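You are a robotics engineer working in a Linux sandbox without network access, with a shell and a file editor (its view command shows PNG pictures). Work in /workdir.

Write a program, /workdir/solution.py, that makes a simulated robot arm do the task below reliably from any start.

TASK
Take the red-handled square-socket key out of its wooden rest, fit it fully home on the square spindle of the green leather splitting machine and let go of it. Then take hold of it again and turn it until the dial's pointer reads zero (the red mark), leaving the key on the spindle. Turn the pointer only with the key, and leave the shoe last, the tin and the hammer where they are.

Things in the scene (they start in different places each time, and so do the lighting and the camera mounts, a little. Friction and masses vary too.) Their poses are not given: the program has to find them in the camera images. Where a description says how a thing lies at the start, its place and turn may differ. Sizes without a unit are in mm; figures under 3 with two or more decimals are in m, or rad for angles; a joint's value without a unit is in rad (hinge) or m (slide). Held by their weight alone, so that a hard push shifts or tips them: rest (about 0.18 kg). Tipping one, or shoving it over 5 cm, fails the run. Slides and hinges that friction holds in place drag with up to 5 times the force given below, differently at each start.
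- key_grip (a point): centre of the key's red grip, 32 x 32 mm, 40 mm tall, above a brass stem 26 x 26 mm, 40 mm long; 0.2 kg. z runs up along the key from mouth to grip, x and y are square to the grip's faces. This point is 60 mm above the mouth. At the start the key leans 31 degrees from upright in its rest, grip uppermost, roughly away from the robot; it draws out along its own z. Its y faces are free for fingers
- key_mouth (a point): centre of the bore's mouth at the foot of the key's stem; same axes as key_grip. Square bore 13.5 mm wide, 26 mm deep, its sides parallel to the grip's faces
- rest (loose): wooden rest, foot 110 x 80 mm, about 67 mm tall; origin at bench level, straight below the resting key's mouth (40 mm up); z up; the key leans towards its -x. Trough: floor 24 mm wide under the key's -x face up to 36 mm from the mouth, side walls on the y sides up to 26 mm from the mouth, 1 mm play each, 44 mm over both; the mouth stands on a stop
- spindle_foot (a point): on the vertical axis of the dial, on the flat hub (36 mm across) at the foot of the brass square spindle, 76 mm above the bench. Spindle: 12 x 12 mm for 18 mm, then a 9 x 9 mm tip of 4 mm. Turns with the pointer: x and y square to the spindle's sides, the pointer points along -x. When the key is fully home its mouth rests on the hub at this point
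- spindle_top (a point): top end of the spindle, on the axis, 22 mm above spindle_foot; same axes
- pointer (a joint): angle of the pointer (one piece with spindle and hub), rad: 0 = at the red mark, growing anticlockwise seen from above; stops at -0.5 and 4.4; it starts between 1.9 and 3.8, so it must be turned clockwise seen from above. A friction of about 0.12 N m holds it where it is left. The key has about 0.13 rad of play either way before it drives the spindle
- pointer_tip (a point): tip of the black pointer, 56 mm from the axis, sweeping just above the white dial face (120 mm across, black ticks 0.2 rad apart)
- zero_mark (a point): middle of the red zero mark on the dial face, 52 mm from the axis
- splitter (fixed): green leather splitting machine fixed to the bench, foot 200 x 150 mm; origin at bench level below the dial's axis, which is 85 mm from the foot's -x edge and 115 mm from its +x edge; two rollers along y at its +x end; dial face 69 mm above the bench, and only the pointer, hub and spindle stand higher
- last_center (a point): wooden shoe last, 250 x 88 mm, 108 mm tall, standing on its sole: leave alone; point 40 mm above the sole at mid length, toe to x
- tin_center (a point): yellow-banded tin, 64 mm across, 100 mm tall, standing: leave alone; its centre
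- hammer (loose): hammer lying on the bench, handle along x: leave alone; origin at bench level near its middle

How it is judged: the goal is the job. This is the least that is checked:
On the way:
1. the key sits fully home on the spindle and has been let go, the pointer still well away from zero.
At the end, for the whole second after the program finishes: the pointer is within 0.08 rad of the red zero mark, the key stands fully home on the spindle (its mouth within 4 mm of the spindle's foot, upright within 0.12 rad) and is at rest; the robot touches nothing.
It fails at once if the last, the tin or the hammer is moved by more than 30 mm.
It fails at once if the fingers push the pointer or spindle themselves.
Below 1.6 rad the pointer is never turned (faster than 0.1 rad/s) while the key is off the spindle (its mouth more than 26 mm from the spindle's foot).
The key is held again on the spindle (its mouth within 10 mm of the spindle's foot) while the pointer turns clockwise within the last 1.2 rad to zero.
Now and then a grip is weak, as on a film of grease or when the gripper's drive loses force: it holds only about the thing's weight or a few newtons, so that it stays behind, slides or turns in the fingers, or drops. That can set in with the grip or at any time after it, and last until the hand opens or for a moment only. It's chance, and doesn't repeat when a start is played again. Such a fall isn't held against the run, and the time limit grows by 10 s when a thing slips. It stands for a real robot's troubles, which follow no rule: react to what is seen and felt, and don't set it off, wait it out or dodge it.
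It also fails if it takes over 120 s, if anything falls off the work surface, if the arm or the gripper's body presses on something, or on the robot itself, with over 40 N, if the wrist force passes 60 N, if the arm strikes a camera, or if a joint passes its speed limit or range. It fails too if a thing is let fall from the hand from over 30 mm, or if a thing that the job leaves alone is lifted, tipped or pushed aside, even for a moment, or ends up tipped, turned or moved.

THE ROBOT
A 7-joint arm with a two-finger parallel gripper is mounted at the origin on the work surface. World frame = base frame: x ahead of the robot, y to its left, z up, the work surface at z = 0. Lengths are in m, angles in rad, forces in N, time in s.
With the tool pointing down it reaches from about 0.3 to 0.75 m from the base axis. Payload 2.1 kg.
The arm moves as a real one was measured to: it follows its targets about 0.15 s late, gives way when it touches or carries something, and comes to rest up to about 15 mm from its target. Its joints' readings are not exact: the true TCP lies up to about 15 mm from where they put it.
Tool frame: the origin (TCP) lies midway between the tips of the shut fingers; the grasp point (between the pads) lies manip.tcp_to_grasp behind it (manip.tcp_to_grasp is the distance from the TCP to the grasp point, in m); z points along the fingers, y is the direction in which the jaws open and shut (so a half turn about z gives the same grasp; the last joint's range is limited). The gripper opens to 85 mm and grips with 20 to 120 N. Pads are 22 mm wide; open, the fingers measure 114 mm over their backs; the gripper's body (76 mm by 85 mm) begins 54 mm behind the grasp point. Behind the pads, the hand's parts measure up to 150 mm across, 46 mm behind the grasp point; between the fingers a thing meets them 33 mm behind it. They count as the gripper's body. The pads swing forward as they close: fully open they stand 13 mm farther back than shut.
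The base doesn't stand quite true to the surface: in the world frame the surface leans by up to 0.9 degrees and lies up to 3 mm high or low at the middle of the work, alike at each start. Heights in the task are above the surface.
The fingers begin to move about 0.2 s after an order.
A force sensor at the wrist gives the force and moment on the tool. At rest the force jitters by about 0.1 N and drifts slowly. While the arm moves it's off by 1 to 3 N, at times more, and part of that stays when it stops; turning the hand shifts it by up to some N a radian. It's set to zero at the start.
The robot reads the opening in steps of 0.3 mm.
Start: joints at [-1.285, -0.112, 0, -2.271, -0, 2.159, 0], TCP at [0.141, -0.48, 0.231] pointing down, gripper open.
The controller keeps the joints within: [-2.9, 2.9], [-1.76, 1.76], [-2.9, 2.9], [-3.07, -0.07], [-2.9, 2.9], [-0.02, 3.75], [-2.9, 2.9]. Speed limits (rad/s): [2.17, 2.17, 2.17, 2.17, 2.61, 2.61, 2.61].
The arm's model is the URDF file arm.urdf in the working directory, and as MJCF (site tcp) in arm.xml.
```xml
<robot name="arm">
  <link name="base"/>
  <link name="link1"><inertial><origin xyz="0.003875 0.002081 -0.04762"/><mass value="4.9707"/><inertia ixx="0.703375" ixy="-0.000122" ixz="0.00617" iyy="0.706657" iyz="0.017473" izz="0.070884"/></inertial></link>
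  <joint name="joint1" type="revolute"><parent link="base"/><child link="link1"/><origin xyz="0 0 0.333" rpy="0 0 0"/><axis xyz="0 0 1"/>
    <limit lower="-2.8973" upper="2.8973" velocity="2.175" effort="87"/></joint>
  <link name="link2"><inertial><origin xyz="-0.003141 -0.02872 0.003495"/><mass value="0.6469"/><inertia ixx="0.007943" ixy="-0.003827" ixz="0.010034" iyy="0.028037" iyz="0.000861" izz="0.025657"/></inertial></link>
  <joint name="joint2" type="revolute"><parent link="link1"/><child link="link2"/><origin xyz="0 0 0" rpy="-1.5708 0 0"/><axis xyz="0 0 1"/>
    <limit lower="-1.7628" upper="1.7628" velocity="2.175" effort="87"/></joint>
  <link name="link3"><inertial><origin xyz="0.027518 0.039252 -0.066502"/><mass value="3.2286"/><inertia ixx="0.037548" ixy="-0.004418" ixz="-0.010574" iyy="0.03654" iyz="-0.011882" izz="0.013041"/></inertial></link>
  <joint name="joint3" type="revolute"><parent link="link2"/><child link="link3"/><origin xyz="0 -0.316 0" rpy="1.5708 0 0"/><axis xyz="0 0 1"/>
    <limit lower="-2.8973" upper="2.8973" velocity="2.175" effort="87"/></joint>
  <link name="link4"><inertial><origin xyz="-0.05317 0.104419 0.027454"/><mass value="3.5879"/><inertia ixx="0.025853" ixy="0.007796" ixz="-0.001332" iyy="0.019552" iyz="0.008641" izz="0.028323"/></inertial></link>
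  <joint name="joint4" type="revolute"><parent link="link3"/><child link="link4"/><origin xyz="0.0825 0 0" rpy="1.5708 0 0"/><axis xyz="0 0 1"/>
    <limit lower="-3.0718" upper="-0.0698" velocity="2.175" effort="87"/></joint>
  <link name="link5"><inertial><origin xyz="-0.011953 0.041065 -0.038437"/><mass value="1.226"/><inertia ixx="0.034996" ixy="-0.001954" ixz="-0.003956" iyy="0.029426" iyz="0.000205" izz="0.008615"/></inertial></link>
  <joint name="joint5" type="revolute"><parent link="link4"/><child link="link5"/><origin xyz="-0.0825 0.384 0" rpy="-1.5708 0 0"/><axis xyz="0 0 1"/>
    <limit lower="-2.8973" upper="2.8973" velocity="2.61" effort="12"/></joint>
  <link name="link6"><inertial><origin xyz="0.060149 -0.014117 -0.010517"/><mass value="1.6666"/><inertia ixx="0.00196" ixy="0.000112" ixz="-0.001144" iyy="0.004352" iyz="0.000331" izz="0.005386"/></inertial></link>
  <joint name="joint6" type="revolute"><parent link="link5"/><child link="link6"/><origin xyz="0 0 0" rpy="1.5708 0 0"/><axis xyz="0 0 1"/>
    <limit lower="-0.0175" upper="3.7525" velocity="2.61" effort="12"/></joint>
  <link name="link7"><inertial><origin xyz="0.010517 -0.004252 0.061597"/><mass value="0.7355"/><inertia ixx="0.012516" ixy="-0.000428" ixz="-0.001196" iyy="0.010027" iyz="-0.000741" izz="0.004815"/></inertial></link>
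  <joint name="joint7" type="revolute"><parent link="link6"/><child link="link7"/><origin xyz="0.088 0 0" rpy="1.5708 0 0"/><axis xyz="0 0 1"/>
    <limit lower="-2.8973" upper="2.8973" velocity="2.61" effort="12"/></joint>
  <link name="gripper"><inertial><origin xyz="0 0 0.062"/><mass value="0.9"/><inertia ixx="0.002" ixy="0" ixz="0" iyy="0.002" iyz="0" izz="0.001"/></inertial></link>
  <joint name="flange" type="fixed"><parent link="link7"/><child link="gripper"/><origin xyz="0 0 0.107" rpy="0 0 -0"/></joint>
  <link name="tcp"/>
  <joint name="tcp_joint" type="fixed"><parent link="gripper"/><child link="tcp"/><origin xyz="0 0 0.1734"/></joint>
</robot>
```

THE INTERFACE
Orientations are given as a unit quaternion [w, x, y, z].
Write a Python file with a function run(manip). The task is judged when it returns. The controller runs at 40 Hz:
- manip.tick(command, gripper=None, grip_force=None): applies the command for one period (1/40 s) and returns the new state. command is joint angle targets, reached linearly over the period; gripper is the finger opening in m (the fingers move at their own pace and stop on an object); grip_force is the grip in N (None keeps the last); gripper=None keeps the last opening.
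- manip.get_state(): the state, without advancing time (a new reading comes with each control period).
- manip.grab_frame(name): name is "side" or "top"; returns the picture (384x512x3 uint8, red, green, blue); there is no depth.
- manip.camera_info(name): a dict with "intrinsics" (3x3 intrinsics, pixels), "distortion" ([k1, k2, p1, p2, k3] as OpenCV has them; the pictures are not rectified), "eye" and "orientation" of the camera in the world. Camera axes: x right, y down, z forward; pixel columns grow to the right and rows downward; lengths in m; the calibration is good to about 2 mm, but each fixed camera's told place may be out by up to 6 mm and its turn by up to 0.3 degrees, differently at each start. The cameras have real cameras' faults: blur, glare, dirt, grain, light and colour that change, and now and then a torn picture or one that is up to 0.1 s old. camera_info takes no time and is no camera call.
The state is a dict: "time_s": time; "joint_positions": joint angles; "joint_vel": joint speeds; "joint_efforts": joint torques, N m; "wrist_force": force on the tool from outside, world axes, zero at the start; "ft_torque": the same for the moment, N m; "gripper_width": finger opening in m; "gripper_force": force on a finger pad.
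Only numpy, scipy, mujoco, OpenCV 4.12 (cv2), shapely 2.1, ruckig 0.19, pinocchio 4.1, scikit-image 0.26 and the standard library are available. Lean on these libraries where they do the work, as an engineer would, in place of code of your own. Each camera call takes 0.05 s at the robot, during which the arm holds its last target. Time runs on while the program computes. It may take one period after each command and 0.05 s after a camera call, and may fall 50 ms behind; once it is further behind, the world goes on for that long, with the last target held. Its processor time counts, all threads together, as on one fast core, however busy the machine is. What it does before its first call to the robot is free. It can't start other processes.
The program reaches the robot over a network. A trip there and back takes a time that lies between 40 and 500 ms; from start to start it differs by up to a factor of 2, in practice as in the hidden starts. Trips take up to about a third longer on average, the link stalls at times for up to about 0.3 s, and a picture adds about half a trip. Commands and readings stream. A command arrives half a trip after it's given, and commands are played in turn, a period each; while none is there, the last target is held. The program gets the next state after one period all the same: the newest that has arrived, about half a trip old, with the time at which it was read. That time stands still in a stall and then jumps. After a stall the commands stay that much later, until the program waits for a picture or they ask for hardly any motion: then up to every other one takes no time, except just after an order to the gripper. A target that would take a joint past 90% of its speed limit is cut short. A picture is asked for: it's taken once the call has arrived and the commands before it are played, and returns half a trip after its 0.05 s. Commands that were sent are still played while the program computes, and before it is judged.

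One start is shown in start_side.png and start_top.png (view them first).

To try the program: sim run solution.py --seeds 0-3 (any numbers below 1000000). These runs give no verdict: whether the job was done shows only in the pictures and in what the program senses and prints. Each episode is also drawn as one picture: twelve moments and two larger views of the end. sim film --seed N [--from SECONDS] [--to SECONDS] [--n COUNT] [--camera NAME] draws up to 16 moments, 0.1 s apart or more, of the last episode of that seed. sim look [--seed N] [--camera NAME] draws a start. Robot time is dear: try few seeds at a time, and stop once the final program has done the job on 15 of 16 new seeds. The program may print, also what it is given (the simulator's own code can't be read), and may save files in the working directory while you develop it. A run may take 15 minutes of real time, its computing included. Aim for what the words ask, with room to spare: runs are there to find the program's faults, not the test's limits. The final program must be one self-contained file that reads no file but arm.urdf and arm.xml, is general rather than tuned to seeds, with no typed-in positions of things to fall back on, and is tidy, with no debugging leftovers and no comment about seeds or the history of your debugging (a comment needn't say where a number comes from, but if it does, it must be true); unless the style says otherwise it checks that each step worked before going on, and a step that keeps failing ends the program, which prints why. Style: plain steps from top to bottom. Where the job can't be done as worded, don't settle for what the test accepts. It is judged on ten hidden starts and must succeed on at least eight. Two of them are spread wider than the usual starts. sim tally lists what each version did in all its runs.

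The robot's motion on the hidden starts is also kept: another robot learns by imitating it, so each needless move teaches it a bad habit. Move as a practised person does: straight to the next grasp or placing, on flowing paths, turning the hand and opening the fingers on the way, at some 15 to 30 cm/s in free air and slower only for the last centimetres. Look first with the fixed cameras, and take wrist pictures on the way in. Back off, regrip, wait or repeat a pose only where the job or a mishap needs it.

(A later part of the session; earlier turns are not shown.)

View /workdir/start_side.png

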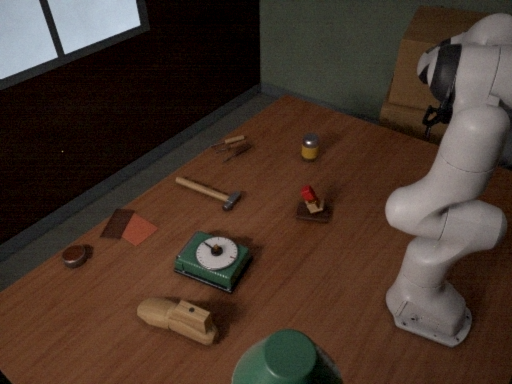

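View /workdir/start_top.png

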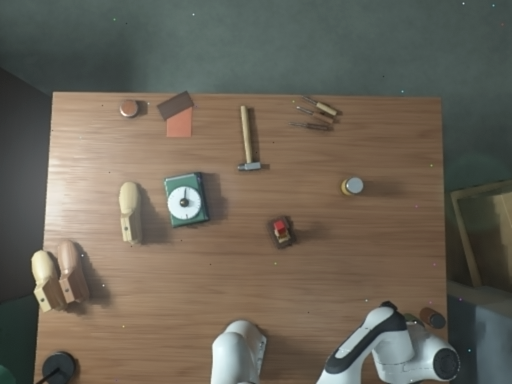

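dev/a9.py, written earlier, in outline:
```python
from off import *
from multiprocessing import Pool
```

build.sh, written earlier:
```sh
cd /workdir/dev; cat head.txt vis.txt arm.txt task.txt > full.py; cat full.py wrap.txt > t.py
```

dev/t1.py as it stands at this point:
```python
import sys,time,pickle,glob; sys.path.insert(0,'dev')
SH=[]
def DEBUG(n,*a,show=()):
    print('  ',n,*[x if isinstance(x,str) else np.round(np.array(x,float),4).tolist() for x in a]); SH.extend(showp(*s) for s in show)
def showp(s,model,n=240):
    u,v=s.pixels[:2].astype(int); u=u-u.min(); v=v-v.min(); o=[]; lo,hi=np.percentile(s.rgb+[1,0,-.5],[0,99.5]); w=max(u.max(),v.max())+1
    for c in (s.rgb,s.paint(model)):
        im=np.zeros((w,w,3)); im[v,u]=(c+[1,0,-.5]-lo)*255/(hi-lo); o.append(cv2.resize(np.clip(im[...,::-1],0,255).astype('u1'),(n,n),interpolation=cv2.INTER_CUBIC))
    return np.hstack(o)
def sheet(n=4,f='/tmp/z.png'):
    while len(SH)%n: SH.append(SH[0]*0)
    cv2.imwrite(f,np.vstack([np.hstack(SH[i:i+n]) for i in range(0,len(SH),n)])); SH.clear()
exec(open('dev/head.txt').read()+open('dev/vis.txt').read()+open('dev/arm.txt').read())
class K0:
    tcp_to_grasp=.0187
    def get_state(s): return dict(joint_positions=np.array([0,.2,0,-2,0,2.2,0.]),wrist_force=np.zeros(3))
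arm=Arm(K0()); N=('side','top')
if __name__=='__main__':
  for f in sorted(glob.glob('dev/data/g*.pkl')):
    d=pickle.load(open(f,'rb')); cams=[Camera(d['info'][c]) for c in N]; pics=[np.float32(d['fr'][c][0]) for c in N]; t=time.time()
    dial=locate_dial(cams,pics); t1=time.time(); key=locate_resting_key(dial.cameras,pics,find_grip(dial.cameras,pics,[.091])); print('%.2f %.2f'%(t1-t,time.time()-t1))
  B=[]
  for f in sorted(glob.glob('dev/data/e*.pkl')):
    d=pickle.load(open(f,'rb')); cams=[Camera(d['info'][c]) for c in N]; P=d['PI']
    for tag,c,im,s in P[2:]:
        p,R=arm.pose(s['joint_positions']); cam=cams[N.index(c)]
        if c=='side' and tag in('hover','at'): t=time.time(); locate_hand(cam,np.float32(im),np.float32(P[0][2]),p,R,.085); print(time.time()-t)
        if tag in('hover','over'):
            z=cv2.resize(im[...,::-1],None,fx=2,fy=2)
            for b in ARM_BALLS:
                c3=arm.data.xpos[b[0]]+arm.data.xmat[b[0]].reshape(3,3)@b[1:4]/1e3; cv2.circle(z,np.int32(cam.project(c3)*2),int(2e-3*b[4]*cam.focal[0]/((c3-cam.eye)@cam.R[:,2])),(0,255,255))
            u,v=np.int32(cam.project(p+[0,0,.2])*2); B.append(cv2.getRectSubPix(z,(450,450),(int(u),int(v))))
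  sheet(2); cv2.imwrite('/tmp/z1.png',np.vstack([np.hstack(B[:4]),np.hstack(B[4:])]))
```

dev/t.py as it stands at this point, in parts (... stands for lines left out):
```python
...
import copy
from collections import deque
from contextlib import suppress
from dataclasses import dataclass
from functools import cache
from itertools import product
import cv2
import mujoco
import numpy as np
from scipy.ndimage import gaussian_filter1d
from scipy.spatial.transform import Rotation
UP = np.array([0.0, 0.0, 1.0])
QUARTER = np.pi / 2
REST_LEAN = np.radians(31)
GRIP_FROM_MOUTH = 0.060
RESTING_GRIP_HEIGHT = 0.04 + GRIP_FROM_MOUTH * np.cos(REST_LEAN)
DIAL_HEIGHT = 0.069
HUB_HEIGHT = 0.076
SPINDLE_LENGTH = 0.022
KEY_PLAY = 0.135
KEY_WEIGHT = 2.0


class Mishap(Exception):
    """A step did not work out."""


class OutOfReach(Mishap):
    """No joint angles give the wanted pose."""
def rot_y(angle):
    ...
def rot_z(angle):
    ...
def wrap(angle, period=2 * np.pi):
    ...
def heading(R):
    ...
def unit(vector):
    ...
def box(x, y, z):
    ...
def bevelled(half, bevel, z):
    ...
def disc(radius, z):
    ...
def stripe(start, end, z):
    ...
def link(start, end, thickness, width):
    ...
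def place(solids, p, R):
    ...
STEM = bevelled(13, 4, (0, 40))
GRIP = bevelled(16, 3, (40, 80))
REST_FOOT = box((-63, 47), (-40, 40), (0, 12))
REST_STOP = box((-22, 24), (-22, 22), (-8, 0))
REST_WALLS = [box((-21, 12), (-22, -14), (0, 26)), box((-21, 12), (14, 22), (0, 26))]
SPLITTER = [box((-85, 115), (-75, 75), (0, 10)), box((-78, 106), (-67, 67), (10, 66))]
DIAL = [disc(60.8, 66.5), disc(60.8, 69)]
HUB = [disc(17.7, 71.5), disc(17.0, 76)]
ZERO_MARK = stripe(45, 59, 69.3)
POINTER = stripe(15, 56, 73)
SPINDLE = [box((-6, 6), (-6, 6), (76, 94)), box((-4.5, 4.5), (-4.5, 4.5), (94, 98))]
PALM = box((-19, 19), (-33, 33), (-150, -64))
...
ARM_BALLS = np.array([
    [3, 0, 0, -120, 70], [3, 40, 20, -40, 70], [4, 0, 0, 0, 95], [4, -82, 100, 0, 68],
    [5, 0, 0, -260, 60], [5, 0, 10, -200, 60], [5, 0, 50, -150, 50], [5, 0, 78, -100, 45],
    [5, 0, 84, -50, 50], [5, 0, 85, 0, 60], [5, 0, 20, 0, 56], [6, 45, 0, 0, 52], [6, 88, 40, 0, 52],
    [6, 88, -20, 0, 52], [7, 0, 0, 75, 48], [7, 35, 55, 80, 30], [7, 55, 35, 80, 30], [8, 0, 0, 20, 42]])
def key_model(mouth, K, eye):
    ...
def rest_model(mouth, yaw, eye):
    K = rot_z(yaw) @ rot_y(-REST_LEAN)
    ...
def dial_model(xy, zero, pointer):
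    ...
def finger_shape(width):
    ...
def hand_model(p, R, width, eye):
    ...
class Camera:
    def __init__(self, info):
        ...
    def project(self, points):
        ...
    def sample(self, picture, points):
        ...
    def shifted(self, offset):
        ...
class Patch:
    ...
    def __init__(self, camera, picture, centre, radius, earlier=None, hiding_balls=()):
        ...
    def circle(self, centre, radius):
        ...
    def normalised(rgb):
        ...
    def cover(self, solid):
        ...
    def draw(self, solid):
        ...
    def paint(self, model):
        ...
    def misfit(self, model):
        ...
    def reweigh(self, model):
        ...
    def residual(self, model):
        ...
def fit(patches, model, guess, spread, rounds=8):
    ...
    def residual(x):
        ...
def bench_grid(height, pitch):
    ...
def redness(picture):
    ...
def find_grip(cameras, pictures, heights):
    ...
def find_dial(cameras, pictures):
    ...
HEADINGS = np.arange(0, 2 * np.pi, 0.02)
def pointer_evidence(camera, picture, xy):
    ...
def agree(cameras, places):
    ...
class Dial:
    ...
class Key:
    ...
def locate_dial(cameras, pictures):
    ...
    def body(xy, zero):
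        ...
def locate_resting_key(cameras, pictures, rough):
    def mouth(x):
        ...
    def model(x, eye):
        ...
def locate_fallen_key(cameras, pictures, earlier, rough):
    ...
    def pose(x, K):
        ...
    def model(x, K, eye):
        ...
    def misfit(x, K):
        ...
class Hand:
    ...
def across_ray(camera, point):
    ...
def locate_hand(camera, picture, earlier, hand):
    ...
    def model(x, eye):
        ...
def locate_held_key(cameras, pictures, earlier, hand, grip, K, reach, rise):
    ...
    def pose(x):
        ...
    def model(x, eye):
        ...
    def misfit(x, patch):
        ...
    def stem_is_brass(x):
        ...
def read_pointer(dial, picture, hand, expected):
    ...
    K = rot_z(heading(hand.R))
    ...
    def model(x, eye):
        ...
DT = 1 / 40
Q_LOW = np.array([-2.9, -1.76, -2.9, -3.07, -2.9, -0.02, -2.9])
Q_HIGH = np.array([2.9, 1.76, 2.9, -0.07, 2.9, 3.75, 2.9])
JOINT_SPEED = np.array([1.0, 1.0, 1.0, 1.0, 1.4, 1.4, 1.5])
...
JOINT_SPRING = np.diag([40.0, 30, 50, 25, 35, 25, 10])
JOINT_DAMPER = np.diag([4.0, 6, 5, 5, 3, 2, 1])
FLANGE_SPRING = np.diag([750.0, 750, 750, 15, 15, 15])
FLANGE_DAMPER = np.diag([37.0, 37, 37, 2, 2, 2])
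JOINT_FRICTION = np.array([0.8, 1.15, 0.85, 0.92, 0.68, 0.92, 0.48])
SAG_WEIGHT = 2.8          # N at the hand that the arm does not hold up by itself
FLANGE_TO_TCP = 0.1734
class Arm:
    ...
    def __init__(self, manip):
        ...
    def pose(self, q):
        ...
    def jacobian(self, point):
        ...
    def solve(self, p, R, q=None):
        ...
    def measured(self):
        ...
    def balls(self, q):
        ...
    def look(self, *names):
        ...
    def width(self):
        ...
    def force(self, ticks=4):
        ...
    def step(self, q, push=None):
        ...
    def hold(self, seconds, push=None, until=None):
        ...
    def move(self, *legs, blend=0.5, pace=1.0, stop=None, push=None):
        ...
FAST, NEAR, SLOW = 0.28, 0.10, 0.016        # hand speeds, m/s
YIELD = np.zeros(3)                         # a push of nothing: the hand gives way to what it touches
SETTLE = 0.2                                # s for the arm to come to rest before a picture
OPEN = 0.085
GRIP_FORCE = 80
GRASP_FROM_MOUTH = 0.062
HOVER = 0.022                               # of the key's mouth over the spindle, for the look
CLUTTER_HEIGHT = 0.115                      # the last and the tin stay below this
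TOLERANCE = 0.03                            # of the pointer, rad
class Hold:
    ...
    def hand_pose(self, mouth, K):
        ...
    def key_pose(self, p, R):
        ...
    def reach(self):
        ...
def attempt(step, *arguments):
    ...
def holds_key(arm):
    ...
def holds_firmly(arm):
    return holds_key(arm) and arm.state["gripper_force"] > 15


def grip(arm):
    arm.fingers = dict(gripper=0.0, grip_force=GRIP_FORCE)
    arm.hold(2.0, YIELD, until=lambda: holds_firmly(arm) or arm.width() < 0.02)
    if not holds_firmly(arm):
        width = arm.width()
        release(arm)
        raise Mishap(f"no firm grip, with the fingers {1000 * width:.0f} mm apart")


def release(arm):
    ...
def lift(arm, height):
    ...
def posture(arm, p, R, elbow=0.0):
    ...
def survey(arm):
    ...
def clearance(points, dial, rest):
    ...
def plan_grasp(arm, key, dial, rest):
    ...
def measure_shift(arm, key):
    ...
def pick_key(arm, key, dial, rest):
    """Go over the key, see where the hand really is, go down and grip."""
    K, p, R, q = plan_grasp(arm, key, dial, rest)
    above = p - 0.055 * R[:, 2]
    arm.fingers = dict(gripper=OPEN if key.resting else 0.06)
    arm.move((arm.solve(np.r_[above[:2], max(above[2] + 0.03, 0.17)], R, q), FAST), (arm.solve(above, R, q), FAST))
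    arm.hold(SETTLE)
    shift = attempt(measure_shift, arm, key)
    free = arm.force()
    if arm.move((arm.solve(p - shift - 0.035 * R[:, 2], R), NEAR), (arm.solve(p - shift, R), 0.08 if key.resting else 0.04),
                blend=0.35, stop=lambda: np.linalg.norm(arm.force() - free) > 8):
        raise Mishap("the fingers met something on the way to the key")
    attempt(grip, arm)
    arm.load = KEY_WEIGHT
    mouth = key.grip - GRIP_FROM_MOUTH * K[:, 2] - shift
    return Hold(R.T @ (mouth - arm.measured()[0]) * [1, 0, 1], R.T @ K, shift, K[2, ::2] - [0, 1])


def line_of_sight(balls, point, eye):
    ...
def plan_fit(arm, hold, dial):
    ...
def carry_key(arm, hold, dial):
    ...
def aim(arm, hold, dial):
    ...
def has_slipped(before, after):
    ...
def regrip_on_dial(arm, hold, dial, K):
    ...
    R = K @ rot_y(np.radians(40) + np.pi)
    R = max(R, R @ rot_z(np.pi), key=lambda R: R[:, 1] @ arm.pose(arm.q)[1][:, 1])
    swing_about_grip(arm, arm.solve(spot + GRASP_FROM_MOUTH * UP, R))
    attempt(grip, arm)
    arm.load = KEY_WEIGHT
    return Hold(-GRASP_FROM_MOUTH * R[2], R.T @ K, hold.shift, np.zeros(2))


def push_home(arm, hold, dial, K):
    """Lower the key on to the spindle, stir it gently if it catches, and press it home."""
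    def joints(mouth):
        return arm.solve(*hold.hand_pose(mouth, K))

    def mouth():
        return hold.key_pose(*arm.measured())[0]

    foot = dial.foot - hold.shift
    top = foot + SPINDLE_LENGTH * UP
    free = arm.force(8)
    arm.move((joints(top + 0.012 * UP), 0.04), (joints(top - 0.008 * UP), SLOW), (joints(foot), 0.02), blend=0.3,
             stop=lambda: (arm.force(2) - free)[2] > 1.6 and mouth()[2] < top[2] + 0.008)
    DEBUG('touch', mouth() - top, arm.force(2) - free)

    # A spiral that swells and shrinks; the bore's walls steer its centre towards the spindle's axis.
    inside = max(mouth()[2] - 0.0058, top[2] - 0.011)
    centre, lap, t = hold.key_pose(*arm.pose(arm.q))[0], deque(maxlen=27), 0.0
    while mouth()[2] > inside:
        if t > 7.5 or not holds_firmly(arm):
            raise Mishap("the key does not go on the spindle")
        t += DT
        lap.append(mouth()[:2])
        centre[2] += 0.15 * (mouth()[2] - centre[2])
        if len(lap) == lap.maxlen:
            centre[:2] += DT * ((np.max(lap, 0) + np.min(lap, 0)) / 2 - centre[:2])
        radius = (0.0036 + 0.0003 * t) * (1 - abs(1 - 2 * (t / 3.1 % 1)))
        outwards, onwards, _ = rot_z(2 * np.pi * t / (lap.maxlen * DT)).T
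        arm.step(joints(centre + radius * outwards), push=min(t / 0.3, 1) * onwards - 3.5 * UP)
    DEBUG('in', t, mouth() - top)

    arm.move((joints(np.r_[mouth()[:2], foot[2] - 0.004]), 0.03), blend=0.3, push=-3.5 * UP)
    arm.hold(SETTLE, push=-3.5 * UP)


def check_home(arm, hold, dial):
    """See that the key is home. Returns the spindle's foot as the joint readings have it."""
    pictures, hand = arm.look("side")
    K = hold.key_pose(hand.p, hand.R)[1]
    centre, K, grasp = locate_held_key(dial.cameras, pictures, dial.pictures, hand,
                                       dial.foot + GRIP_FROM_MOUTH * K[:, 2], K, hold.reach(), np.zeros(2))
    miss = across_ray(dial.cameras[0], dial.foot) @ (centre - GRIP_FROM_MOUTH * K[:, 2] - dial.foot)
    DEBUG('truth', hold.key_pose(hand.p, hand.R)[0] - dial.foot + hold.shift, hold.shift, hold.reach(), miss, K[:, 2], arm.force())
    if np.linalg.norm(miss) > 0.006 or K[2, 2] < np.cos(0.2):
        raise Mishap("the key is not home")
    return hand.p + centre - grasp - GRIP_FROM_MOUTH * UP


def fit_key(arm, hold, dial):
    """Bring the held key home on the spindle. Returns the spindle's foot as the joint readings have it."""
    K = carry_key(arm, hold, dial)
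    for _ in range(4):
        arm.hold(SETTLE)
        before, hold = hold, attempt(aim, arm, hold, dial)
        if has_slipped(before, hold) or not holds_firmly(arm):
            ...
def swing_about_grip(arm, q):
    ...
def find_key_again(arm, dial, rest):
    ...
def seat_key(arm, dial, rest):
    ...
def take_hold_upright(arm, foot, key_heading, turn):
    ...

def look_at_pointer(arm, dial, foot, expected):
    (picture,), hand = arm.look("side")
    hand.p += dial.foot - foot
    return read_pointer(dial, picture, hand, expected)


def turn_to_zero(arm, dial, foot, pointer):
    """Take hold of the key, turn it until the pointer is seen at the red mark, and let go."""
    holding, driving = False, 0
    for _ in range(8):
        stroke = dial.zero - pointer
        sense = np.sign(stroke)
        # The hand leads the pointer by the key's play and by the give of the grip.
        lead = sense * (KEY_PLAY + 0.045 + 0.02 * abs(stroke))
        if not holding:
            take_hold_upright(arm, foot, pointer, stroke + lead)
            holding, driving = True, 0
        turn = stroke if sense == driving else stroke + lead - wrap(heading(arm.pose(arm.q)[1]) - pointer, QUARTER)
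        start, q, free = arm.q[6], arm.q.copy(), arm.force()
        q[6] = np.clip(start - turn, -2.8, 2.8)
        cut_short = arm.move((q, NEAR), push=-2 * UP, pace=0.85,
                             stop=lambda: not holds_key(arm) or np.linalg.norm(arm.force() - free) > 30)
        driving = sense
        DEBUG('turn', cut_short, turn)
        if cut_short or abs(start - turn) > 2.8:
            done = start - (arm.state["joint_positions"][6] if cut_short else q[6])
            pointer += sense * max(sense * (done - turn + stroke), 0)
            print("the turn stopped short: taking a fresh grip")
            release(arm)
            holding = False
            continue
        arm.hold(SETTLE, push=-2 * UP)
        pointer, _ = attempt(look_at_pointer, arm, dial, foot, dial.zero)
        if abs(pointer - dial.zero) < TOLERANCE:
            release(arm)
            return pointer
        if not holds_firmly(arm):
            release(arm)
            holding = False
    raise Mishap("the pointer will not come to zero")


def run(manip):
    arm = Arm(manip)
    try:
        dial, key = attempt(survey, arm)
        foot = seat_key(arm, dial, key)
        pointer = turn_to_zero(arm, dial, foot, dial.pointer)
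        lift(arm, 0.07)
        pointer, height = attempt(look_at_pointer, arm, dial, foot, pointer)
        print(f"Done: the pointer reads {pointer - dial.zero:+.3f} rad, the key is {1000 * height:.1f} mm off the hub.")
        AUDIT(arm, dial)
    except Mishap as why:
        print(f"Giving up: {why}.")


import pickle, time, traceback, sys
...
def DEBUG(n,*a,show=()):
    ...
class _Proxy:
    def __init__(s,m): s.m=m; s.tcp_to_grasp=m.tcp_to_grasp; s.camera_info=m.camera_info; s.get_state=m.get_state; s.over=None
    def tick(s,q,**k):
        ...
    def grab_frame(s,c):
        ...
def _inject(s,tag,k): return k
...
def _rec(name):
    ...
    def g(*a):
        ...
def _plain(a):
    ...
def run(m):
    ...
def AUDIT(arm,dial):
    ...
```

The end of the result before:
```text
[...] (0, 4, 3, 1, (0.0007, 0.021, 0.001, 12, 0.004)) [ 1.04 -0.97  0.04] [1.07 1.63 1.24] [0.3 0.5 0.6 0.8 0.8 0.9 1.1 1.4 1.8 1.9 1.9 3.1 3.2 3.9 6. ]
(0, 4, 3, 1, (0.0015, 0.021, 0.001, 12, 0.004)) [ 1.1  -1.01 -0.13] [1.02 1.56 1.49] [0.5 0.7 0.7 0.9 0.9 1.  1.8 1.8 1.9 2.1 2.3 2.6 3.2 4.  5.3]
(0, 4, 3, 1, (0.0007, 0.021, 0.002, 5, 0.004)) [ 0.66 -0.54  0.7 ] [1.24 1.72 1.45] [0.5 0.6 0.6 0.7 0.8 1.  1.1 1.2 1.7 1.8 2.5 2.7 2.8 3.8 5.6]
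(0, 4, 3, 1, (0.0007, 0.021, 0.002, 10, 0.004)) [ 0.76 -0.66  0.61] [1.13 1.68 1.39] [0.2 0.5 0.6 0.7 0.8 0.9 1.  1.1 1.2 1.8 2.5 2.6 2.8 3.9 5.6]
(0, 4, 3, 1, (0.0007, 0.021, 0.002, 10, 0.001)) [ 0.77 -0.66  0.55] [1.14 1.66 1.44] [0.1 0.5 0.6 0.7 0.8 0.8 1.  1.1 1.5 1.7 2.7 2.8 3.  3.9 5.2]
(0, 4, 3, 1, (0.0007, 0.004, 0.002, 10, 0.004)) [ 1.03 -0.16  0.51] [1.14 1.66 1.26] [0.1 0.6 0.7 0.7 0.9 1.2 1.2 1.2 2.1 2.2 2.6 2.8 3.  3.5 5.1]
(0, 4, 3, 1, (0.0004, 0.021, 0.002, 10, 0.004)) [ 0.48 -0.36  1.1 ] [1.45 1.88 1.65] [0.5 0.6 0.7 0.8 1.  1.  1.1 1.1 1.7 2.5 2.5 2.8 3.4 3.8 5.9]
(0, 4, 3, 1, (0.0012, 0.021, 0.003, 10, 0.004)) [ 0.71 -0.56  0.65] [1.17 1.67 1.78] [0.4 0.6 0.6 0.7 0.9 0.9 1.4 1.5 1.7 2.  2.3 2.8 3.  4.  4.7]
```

```bash
cd /workdir; cat > dev/a12.py <<'E'
from a9 import *
np.set_printoptions(suppress=True,precision=2,linewidth=200)
t1.ZS[:]=(.00005,.021,0,5,.004); A=[];B=[]
for name,dial,C,mouth,R,Hn in CASES:
    g,K2,gr=locate_held_key(*C[0][:7],np.array([.515,-.143])); e=(g-.06*K2[:,2]-mouth)*1e3; dp=dial.foot-Hn[0][3].p
    A.append([1,dp[0],dp[1]]); B.append(e); print(name,dp[:2],dial.foot[:2],e)
A=np.array(A);B=np.array(B); x=np.linalg.lstsq(A,B,rcond=None)[0]; print(x.T,np.std(B,0),np.std(B-A@x,0))
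t1.ZS[:]=(.0007,.021,.001,6,.004); B=[]
for name,dial,C,mouth,R,Hn in CASES:
    g,K2,gr=locate_held_key(*C[0][:7],np.array([.515,-.143])); B.append((g-.06*K2[:,2]-mouth)*1e3)
B=np.array(B); x=np.linalg.lstsq(A,B,rcond=None)[0]; print(x.T,np.std(B,0),np.std(B-A@x,0))
E
OMP_NUM_THREADS=1 python dev/a12.py
```

```text
r8407310089 [-0.12 -0.33] [ 0.54 -0.11] [ 2.66 -2.52 -1.07]
r8524255149 [0.06 0.3 ] [0.55 0.11] [ 1.51 -0.6  -0.36]
r8524257549 [-0.03 -0.18] [ 0.54 -0.08] [ 3.22 -3.88 -1.23]
r8524273482 [0.11 0.26] [0.6 0.2] [ 0.53 -1.02 -0.04]
r8524382866 [ 0.04 -0.44] [ 0.5  -0.19] [ 1.06 -1.15 -0.54]
r8972121695 [ 0.06 -0.2 ] [ 0.54 -0.06] [ 0.98 -1.11 -1.11]
r8973008133 [-0.01 -0.26] [ 0.55 -0.05] [ 0.91 -2.28 -0.81]
r8972987741 [-0.06  0.4 ] [0.51 0.25] [-0.49  0.65  0.96]
r8973077798 [0.06 0.46] [0.57 0.17] [-0.53 -0.15  0.44]
r9342531650 [-0.16  0.29] [0.45 0.21] [ 0.68 -0.58  0.17]
r9342298173 [-0.04  0.43] [0.4  0.27] [0.68 1.39 1.87]
r9342205228 [-0.08 -0.32] [ 0.52 -0.21] [ 2.27 -0.23 -2.66]
r9341623885 [0.06 0.46] [0.57 0.17] [-1.71  1.79  3.57]
r9406732250 [-0.08 -0.49] [ 0.51 -0.24] [ 2.96 -1.72 -1.31]
r9399200999 [ 0.12 -0.55] [ 0.59 -0.26] [ 3.75 -5.37 -4.07]
[[ 1.18 -2.06 -3.1 ]
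 [-1.09 -3.86  3.65]
 [-0.38 -1.61  3.78]] [1.47 1.82 1.73] [0.88 1.18 1.01]
[[ 1.    0.31 -2.2 ]
 [-0.95 -5.95  3.04]
 [ 0.05 -3.2   1.73]] [1.09 1.64 1.25] [0.71 1.11 1.04]
```

```bash
cd /workdir; cp /tmp/vis.bak dev/vis.txt; python - <<'E'
s=open('dev/head.txt').read()
s=s.replace("KEY_WEIGHT = 2.0\n","KEY_WEIGHT = 2.0\nBENCH_SLOPE = 0.004     # the bench's measured rise per unit of y\n")
open('dev/head.txt','w').write(s)
s=open('dev/task.txt').read()
s=s.replace("""    return Hold(R.T @ (mouth - arm.measured()[0]) * [1, 0, 1], R.T @ K, shift, K""","""    shift_at_dial = shift - BENCH_SLOPE * (dial.foot[1] - key.grip[1]) * UP
    return Hold(R.T @ (mouth - arm.measured()[0]) * [1, 0, 1], R.T @ K, shift_at_dial, K""")
s=s.replace('''["gripper_force"] > 15''','''["gripper_force"] > 0.6 * GRIP_FORCE''')
s=s.replace("""    arm.hold(2.0, YIELD, until=lambda: holds_firmly(arm) or arm.width() < 0.02)
""","""    arm.hold(2.0, YIELD, until=lambda: arm.width() < 0.05)
    closing = arm.state["time_s"]
    arm.hold(1.0, YIELD, until=lambda: holds_firmly(arm) or arm.state["time_s"] > closing + 0.5)
""")
a=s.index("def push_home"); b=s.index("def check_home")
s=s[:a]+'''def push_home(arm, hold, dial, K):
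    """Lower the key on to the spindle, stir it gently if it catches, and press it home."""
    def joints(mouth):
        return arm.solve(*hold.hand_pose(mouth, K))

    def mouth():
        return hold.key_pose(*arm.measured())[0]

    def pressing():
        return (arm.force(2) - free)[2]

    def stir():
        """A spiral that swells and shrinks; the bore's walls steer its centre towards the spindle's axis."""
        centre, lap = hold.key_pose(*arm.pose(arm.q))[0], deque(maxlen=27)
        inside = top[2] - 0.011
        for tick in range(300):
            if mouth()[2] < inside:
                DEBUG('in', tick * DT, mouth() - top)
                return
            if not holds_firmly(arm):
                raise Mishap("the grip gave way")
            if tick == 20:
                inside = max(inside, mouth()[2] - 0.006)    # further than from the tip to the shoulder
            t = tick * DT
            lap.append(mouth()[:2])
            centre[2] += 0.15 * (mouth()[2] - centre[2])
            if len(lap) == lap.maxlen:
                centre[:2] += DT * ((np.max(lap, 0) + np.min(lap, 0)) / 2 - centre[:2])
            radius = (0.0036 + 0.0003 * t) * (1 - abs(1 - 2 * (t / 3.1 % 1)))
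            outwards, onwards, _ = rot_z(2 * np.pi * tick / lap.maxlen).T
            arm.step(joints(centre + radius * outwards), push=min(t / 0.3, 1) * onwards - 3.5 * UP)
        raise Mishap("the key does not go on the spindle")

    foot = dial.foot - hold.shift
    top = foot + SPINDLE_LENGTH * UP
    free = arm.force(8)
    arm.move((joints(top + 0.012 * UP), 0.04), (joints(top - 0.008 * UP), SLOW), (joints(foot), 0.02), blend=0.3,
             stop=lambda: pressing() > 2 and mouth()[2] < top[2] + 0.005)
    DEBUG('touch', mouth() - top, arm.force(2) - free)
    for _ in range(2):
        stir()
        caught = arm.move((joints(np.r_[mouth()[:2], foot[2] - 0.004]), 0.03), blend=0.3, push=-3.5 * UP,
                          stop=lambda: pressing() > 9 and mouth()[2] > top[2] - 0.011)
        if not caught:
            arm.hold(SETTLE, push=-3.5 * UP)
            return
    raise Mishap("the key jams on the spindle")


'''+s[b:]
open('dev/task.txt','w').write(s)
E
cat > dev/inj.txt <<'E'
_cnt={}
def _inject(s,tag,k):
    _cnt[tag]=n=_cnt.get(tag,0)+1
    if MODE[0]=='drop' and tag=='carry_key' and n==MODE[1]: print('INJECT drop'); return dict(gripper=.042)
    if MODE[0]=='turn' and tag=='turn_to_zero' and n==MODE[1]: print('INJECT turn'); return dict(gripper=.05)
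    return k
if MODE[0]=='swing':
    _pg=plan_grasp; _pk=pick_key
    def plan_grasp(arm,key,dial,rest):
        K,p,R,q=_pg(arm,key,dial,rest); return K@rot_y(MODE[1]),p,R,q
    def pick_key(arm,key,dial,rest):
        h=_pk(arm,key,dial,rest); print('INJECT swing'); return h
E
cat >> dev/build.sh <<'E'
inj(){ (cat t.py; echo "MODE=($2)"; cat inj.txt) > $1.py; }
inj i_stay "'drop',1"; inj i_drop "'drop',50"; inj i_drop2 "'drop',72"; inj i_turn "'turn',50"; inj i_swing "'swing',.4"; inj i_swing2 "'swing',-.35"
E
sh dev/build.sh; F="grep -v -e ' dial ' -e drawn -e slip?"; (sim run dev/i_stay.py --seeds 14; sim run dev/i_turn.py --seeds 15; sim run dev/i_swing.py --seeds 16;  sim run dev/i_drop.py --seeds 17) | eval $F; python dev/view.py 4
```

```text
seed 14: ran (42.51 s, 1.8 s of it while the program computed)
  peaks (forces smoothed over 0.04 s; joint_speed as a share of its limit): {'wrist_N': 10.55, 'joint_speed': 0.54}
  printed:
    r9679513676
    1.1 rest [[-0.0007, -0.0018, -0.076], [0.0, -0.0011, -0.1003]] [0.069, 0.0762]
    6.0 hand [-0.0018, -0.0048] 0.0257 0.0978
    7.8 plan [-0.1815, 0.1401, 0.0, -2.2868, 1.2419, 2.6515, -1.8365] 0.0864 0.0237
    INJECT drop
    looking for the key again: the key slipped out of the fingers
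    12.9 rough [0.678, 0.248, 0.084]
    13.1 rest [[-0.0025, -0.0021, -0.0553], [-0.002, -0.0016, -0.0574]] [0.0638, 0.0587]
    16.8 hand [-0.0026, -0.0032] 0.0284 0.0985
    18.6 plan [-0.1781, 0.1363, 0.0, -2.2926, 1.2467, 2.6542, -1.839] 0.0863 0.0237
    22.5 held [-0.0012, 0.0109, -0.0002, -0.0305, 0.0034, -0.0008] [0.0347, 0.0296] 0.1078 [1257.0, 408.0]
    24.4 touch [0.0005, 0.0008, -0.003] [0.3573, 2.0705, 2.7121]
    26.2 in 1.775 [0.0, 0.0017, -0.0091]
    27.9 held [0.0003, 0.0001, 0.0008, -0.0011, 0.001, 0.0007] [0.0555] 0.1202 [1257.0]
    27.9 truth [0.0004, 0.0014, 0.0009] [-0.0085, 0.0082, 0.0017] [0.0035, 0.0, 0.0027] [-0.0, 0.0007] [-0.0014, -0.0031, 1.0] [-5.6285, -0.646, 7.2156]
    34.3 turn 0.0 -3.5348
    35.1 pointer [-0.0001, 0.0019] 0.0504 0.0028 exp 0.0 -0.0184 [0.0002, 0.0002, 0.0076, 0.0006] 0.173 0.068
    35.6 turn 0.0 -0.0504
    36.2 pointer [0.0001, 0.0016] 0.0191 0.0027 exp 0.0 -0.0384 [0.0002, 0.0002, 0.009, 0.0006] 0.1538 0.0715
    38.2 pointer [0.0004, 0.0007] -0.012 0.0014 exp 0.0191 -0.0384 [0.0002, 0.0002, 0.0082, 0.0006] 0.1586 0.0609
    Done: the pointer reads -0.012 rad, the key is 1.4 mm off the hub.
    41.0 AUDIT [-0.0222, -0.0587]
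    end 41.0
1 run
seed 15: ran (30.88 s, 0.92 s of it while the program computed)
  peaks (forces smoothed over 0.04 s; joint_speed as a share of its limit): {'wrist_N': 9.64, 'joint_speed': 0.53}
  printed:
    r9776588500
    1.0 rest [[-0.002, 0.0038, -0.0356], [0.0012, 0.0006, -0.0369]] [0.0552, 0.0709]
    4.2 hand [0.0001, -0.009] 0.0538 0.146
    6.0 plan [0.0918, -0.0946, 0.0, -2.5268, 0.9882, 2.2799, -2.1328] 0.1035 -0.0111
    10.3 held [0.0003, 0.0017, 0.0013, -0.0316, 0.0079, -0.002] [0.0348] 0.1159 [1653.0]
    12.9 touch [0.0, -0.0001, -0.0158] [0.737, -1.3263, -1.0582]
    12.9 in 0.0 [0.0, -0.0001, -0.0158]
    14.1 held [0.0015, -0.0007, 0.001, -0.0098, 0.0001, -0.0008] [0.0706] 0.1406 [1653.0]
    14.1 truth [0.0008, 0.0001, 0.0011] [-0.0091, 0.0022, -0.0002] [0.0077, -0.0, 0.0011] [-0.0006, 0.002] [0.0003, 0.0075, 1.0] [-2.7669, -1.6739, 6.7676]
    INJECT turn
    18.7 turn 1.0 -3.9317
    the turn stopped short: taking a fresh grip
    23.2 turn 0.0 -2.6736
    23.9 pointer [0.0008, -0.0001] 0.0454 0.0038 exp 0.0 0.0308 [0.0001, 0.0001, 0.0046, 0.0007] 0.3 0.0652
    24.4 turn 0.0 -0.0454
    25.0 pointer [0.0007, 0.0] 0.0062 0.0039 exp 0.0 -0.0092 [0.0001, 0.0002, 0.0051, 0.0007] 0.3156 0.071
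    26.9 pointer [0.0006, -0.0001] 0.0028 0.0032 exp 0.0062 -0.0092 [0.0001, 0.0001, 0.0046, 0.0006] 0.3036 0.0742
    Done: the pointer reads +0.003 rad, the key is 3.2 mm off the hub.
    29.4 AUDIT [0.001, -0.0033]
    end 29.4
1 run
seed 16: ran (35.28 s, 1.06 s of it while the program computed)
  peaks (forces smoothed over 0.04 s; joint_speed as a share of its limit): {'wrist_N': 10.79, 'joint_speed': 0.6}
  printed:
    r9840129401
    1.1 rest [[0.0017, 0.002, 0.0599], [0.0018, 0.001, 0.0329]] [0.1314, 0.0601]
    5.1 hand [-0.0122, 0.0012] 0.0277 0.0846
    INJECT swing
    7.0 plan [-0.3225, 0.2652, 0.0, -1.9832, 0.3685, 2.1921, -1.8704] 0.0971 -0.022
    10.6 held [-0.0025, 0.02, 0.0023, -0.4373, 0.0077, -0.0008] [0.0491] 0.117 [1257.0]
    the key is loose in the fingers: taking a fresh grip
    18.3 held [0.0044, -0.0025, 0.0009, -0.0239, 0.0008, -0.0043] [0.0917, 0.0375] 0.1413 [1257.0, 398.0]
    20.1 touch [0.0003, 0.0006, -0.0036] [-0.8366, -0.3208, 2.8673]
    21.4 in 1.275 [0.0003, -0.0009, -0.0098]
    22.9 held [-0.0002, 0.0002, 0.001, -0.0063, 0.0025, 0.0017] [0.0923] 0.1454 [1129.0]
    23.0 truth [0.0011, -0.001, 0.0003] [-0.0039, -0.0031, 0.0009] [0.0007, 0.0, -0.0024] [-0.0006, 0.0006] [0.001, 0.0042, 1.0] [-1.48, 0.3994, 6.7174]
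    28.7 turn 0.0 -3.4207
    29.3 pointer [0.0002, 0.0001] 0.0211 0.0009 exp 0.0 0.0214 [0.0002, 0.0003, 0.0104, 0.001] 0.2116 0.088
    31.1 pointer [0.0004, -0.0001] 0.0144 0.0016 exp 0.0211 0.0214 [0.0002, 0.0002, 0.0098, 0.0007] 0.1988 0.0793
    Done: the pointer reads +0.014 rad, the key is 1.6 mm off the hub.
    33.8 AUDIT [0.0093, 0.0572]
    end 33.8
1 run
seed 17: ran (18.24 s, 2.58 s of it while the program computed)
  peaks (forces smoothed over 0.04 s; joint_speed as a share of its limit): {'wrist_N': 4.67, 'joint_speed': 0.47}
  printed:
    r9915320693
    0.9 rest [[-0.002, -0.0017, 0.043], [-0.001, 0.0008, 0.0386]] [0.0696, 0.1044]
    4.2 hand [-0.0001, -0.0059] 0.0767 0.1465
    6.1 plan [0.1848, 0.0395, 0.0, -2.423, 1.5202, 2.9197, -1.7907] 0.0773 0.034
    INJECT drop
    looking for the key again: the key slipped out of the fingers
    10.8 rough [0.598, -0.036, 0.028]
    11.3 fallen [0.5951, -0.0406, 0.0214] [[-0.0724, -0.217, 0.9735], [0.5048, -0.8498, -0.1519], [0.8602, 0.4805, 0.1711]] 0.0954
    looking for the key again: the key lies where the fingers cannot get at it
    13.6 rough [0.594, -0.032, 0.028]
    14.0 fallen [0.5923, -0.041, 0.0223] [[0.0865, -0.1511, 0.9847], [0.5064, -0.8446, -0.1741], [0.858, 0.5137, 0.0034]] 0.0892
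    looking for the key again: the key lies where the fingers cannot get at it
    16.4 rough [0.594, -0.032, 0.028]
    16.8 fallen [0.5926, -0.0408, 0.0233] [[0.0842, -0.1537, 0.9845], [0.5022, -0.8468, -0.1752], [0.8606, 0.5092, 0.0059]] 0.0844
    Giving up: the key lies where the fingers cannot get at it.
    end 16.8
1 run
['r9679513676', 'r9776588500', 'r9840129401', 'r9915320693']
```

View /tmp/z.png

```bash
cd /workdir; ls -t pics | head -4; cp pics/$(ls -t pics | head -1) /tmp/f.png; sim film --seed 16 --from 9 --to 20 --n 16
```

View /tmp/f.png

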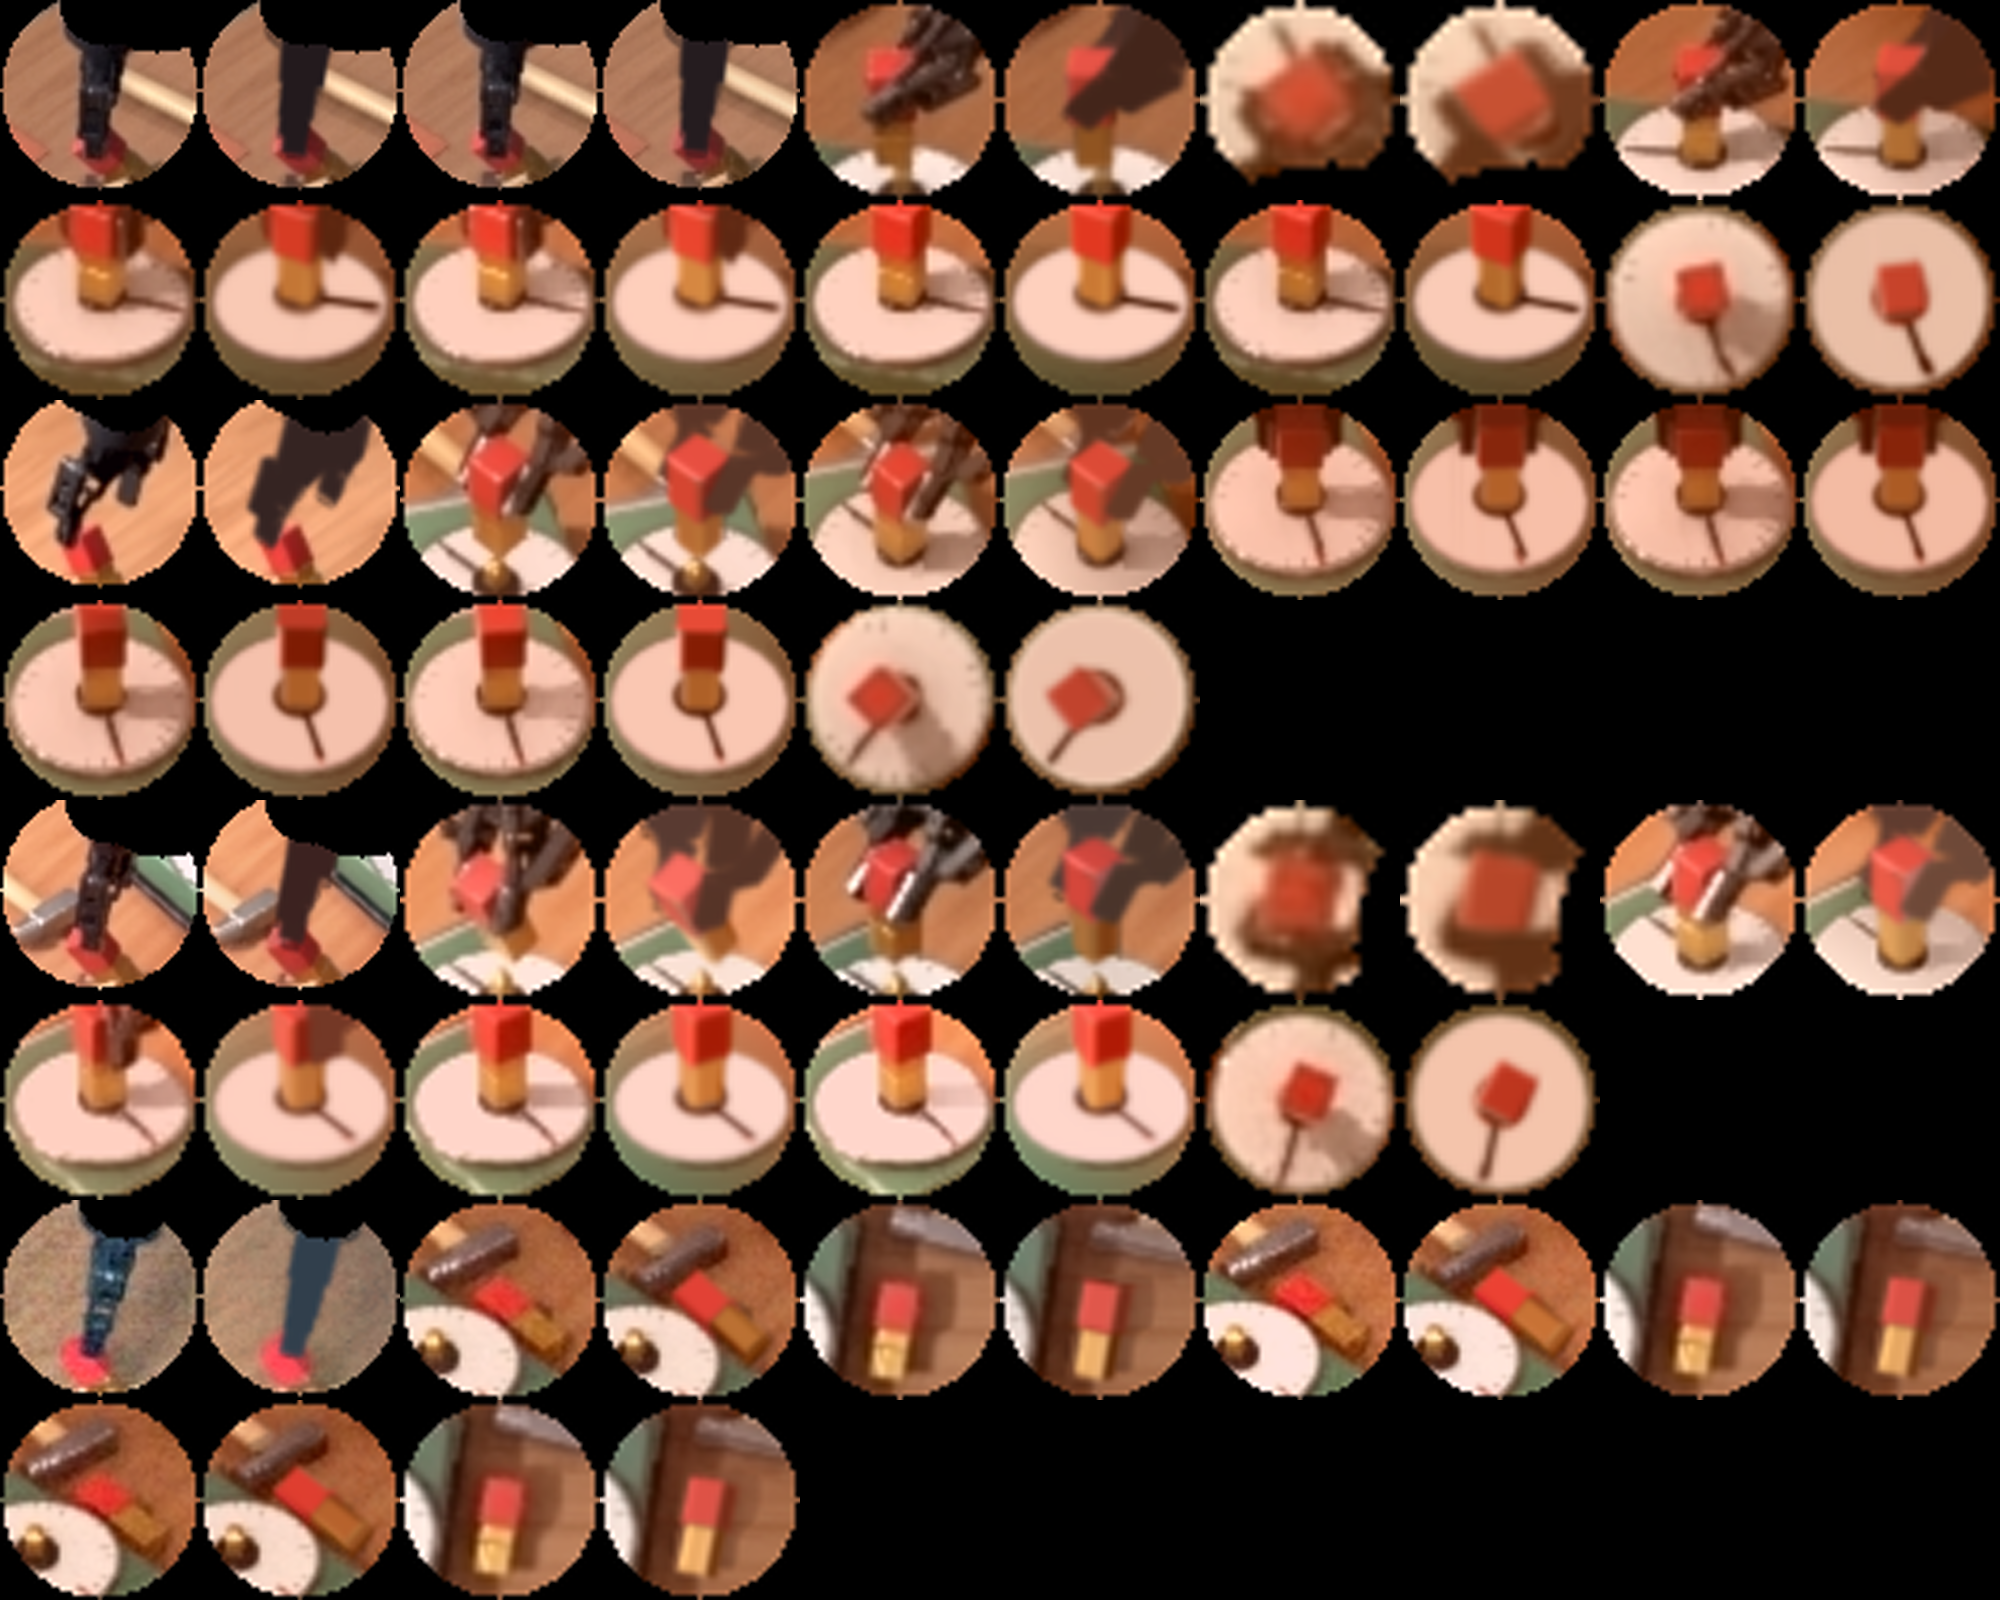

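```text
film_36_17.png
film_35_16.png
film_34_15.png
film_33_14.png
picture: /workdir/pics/part_0_16.png
```

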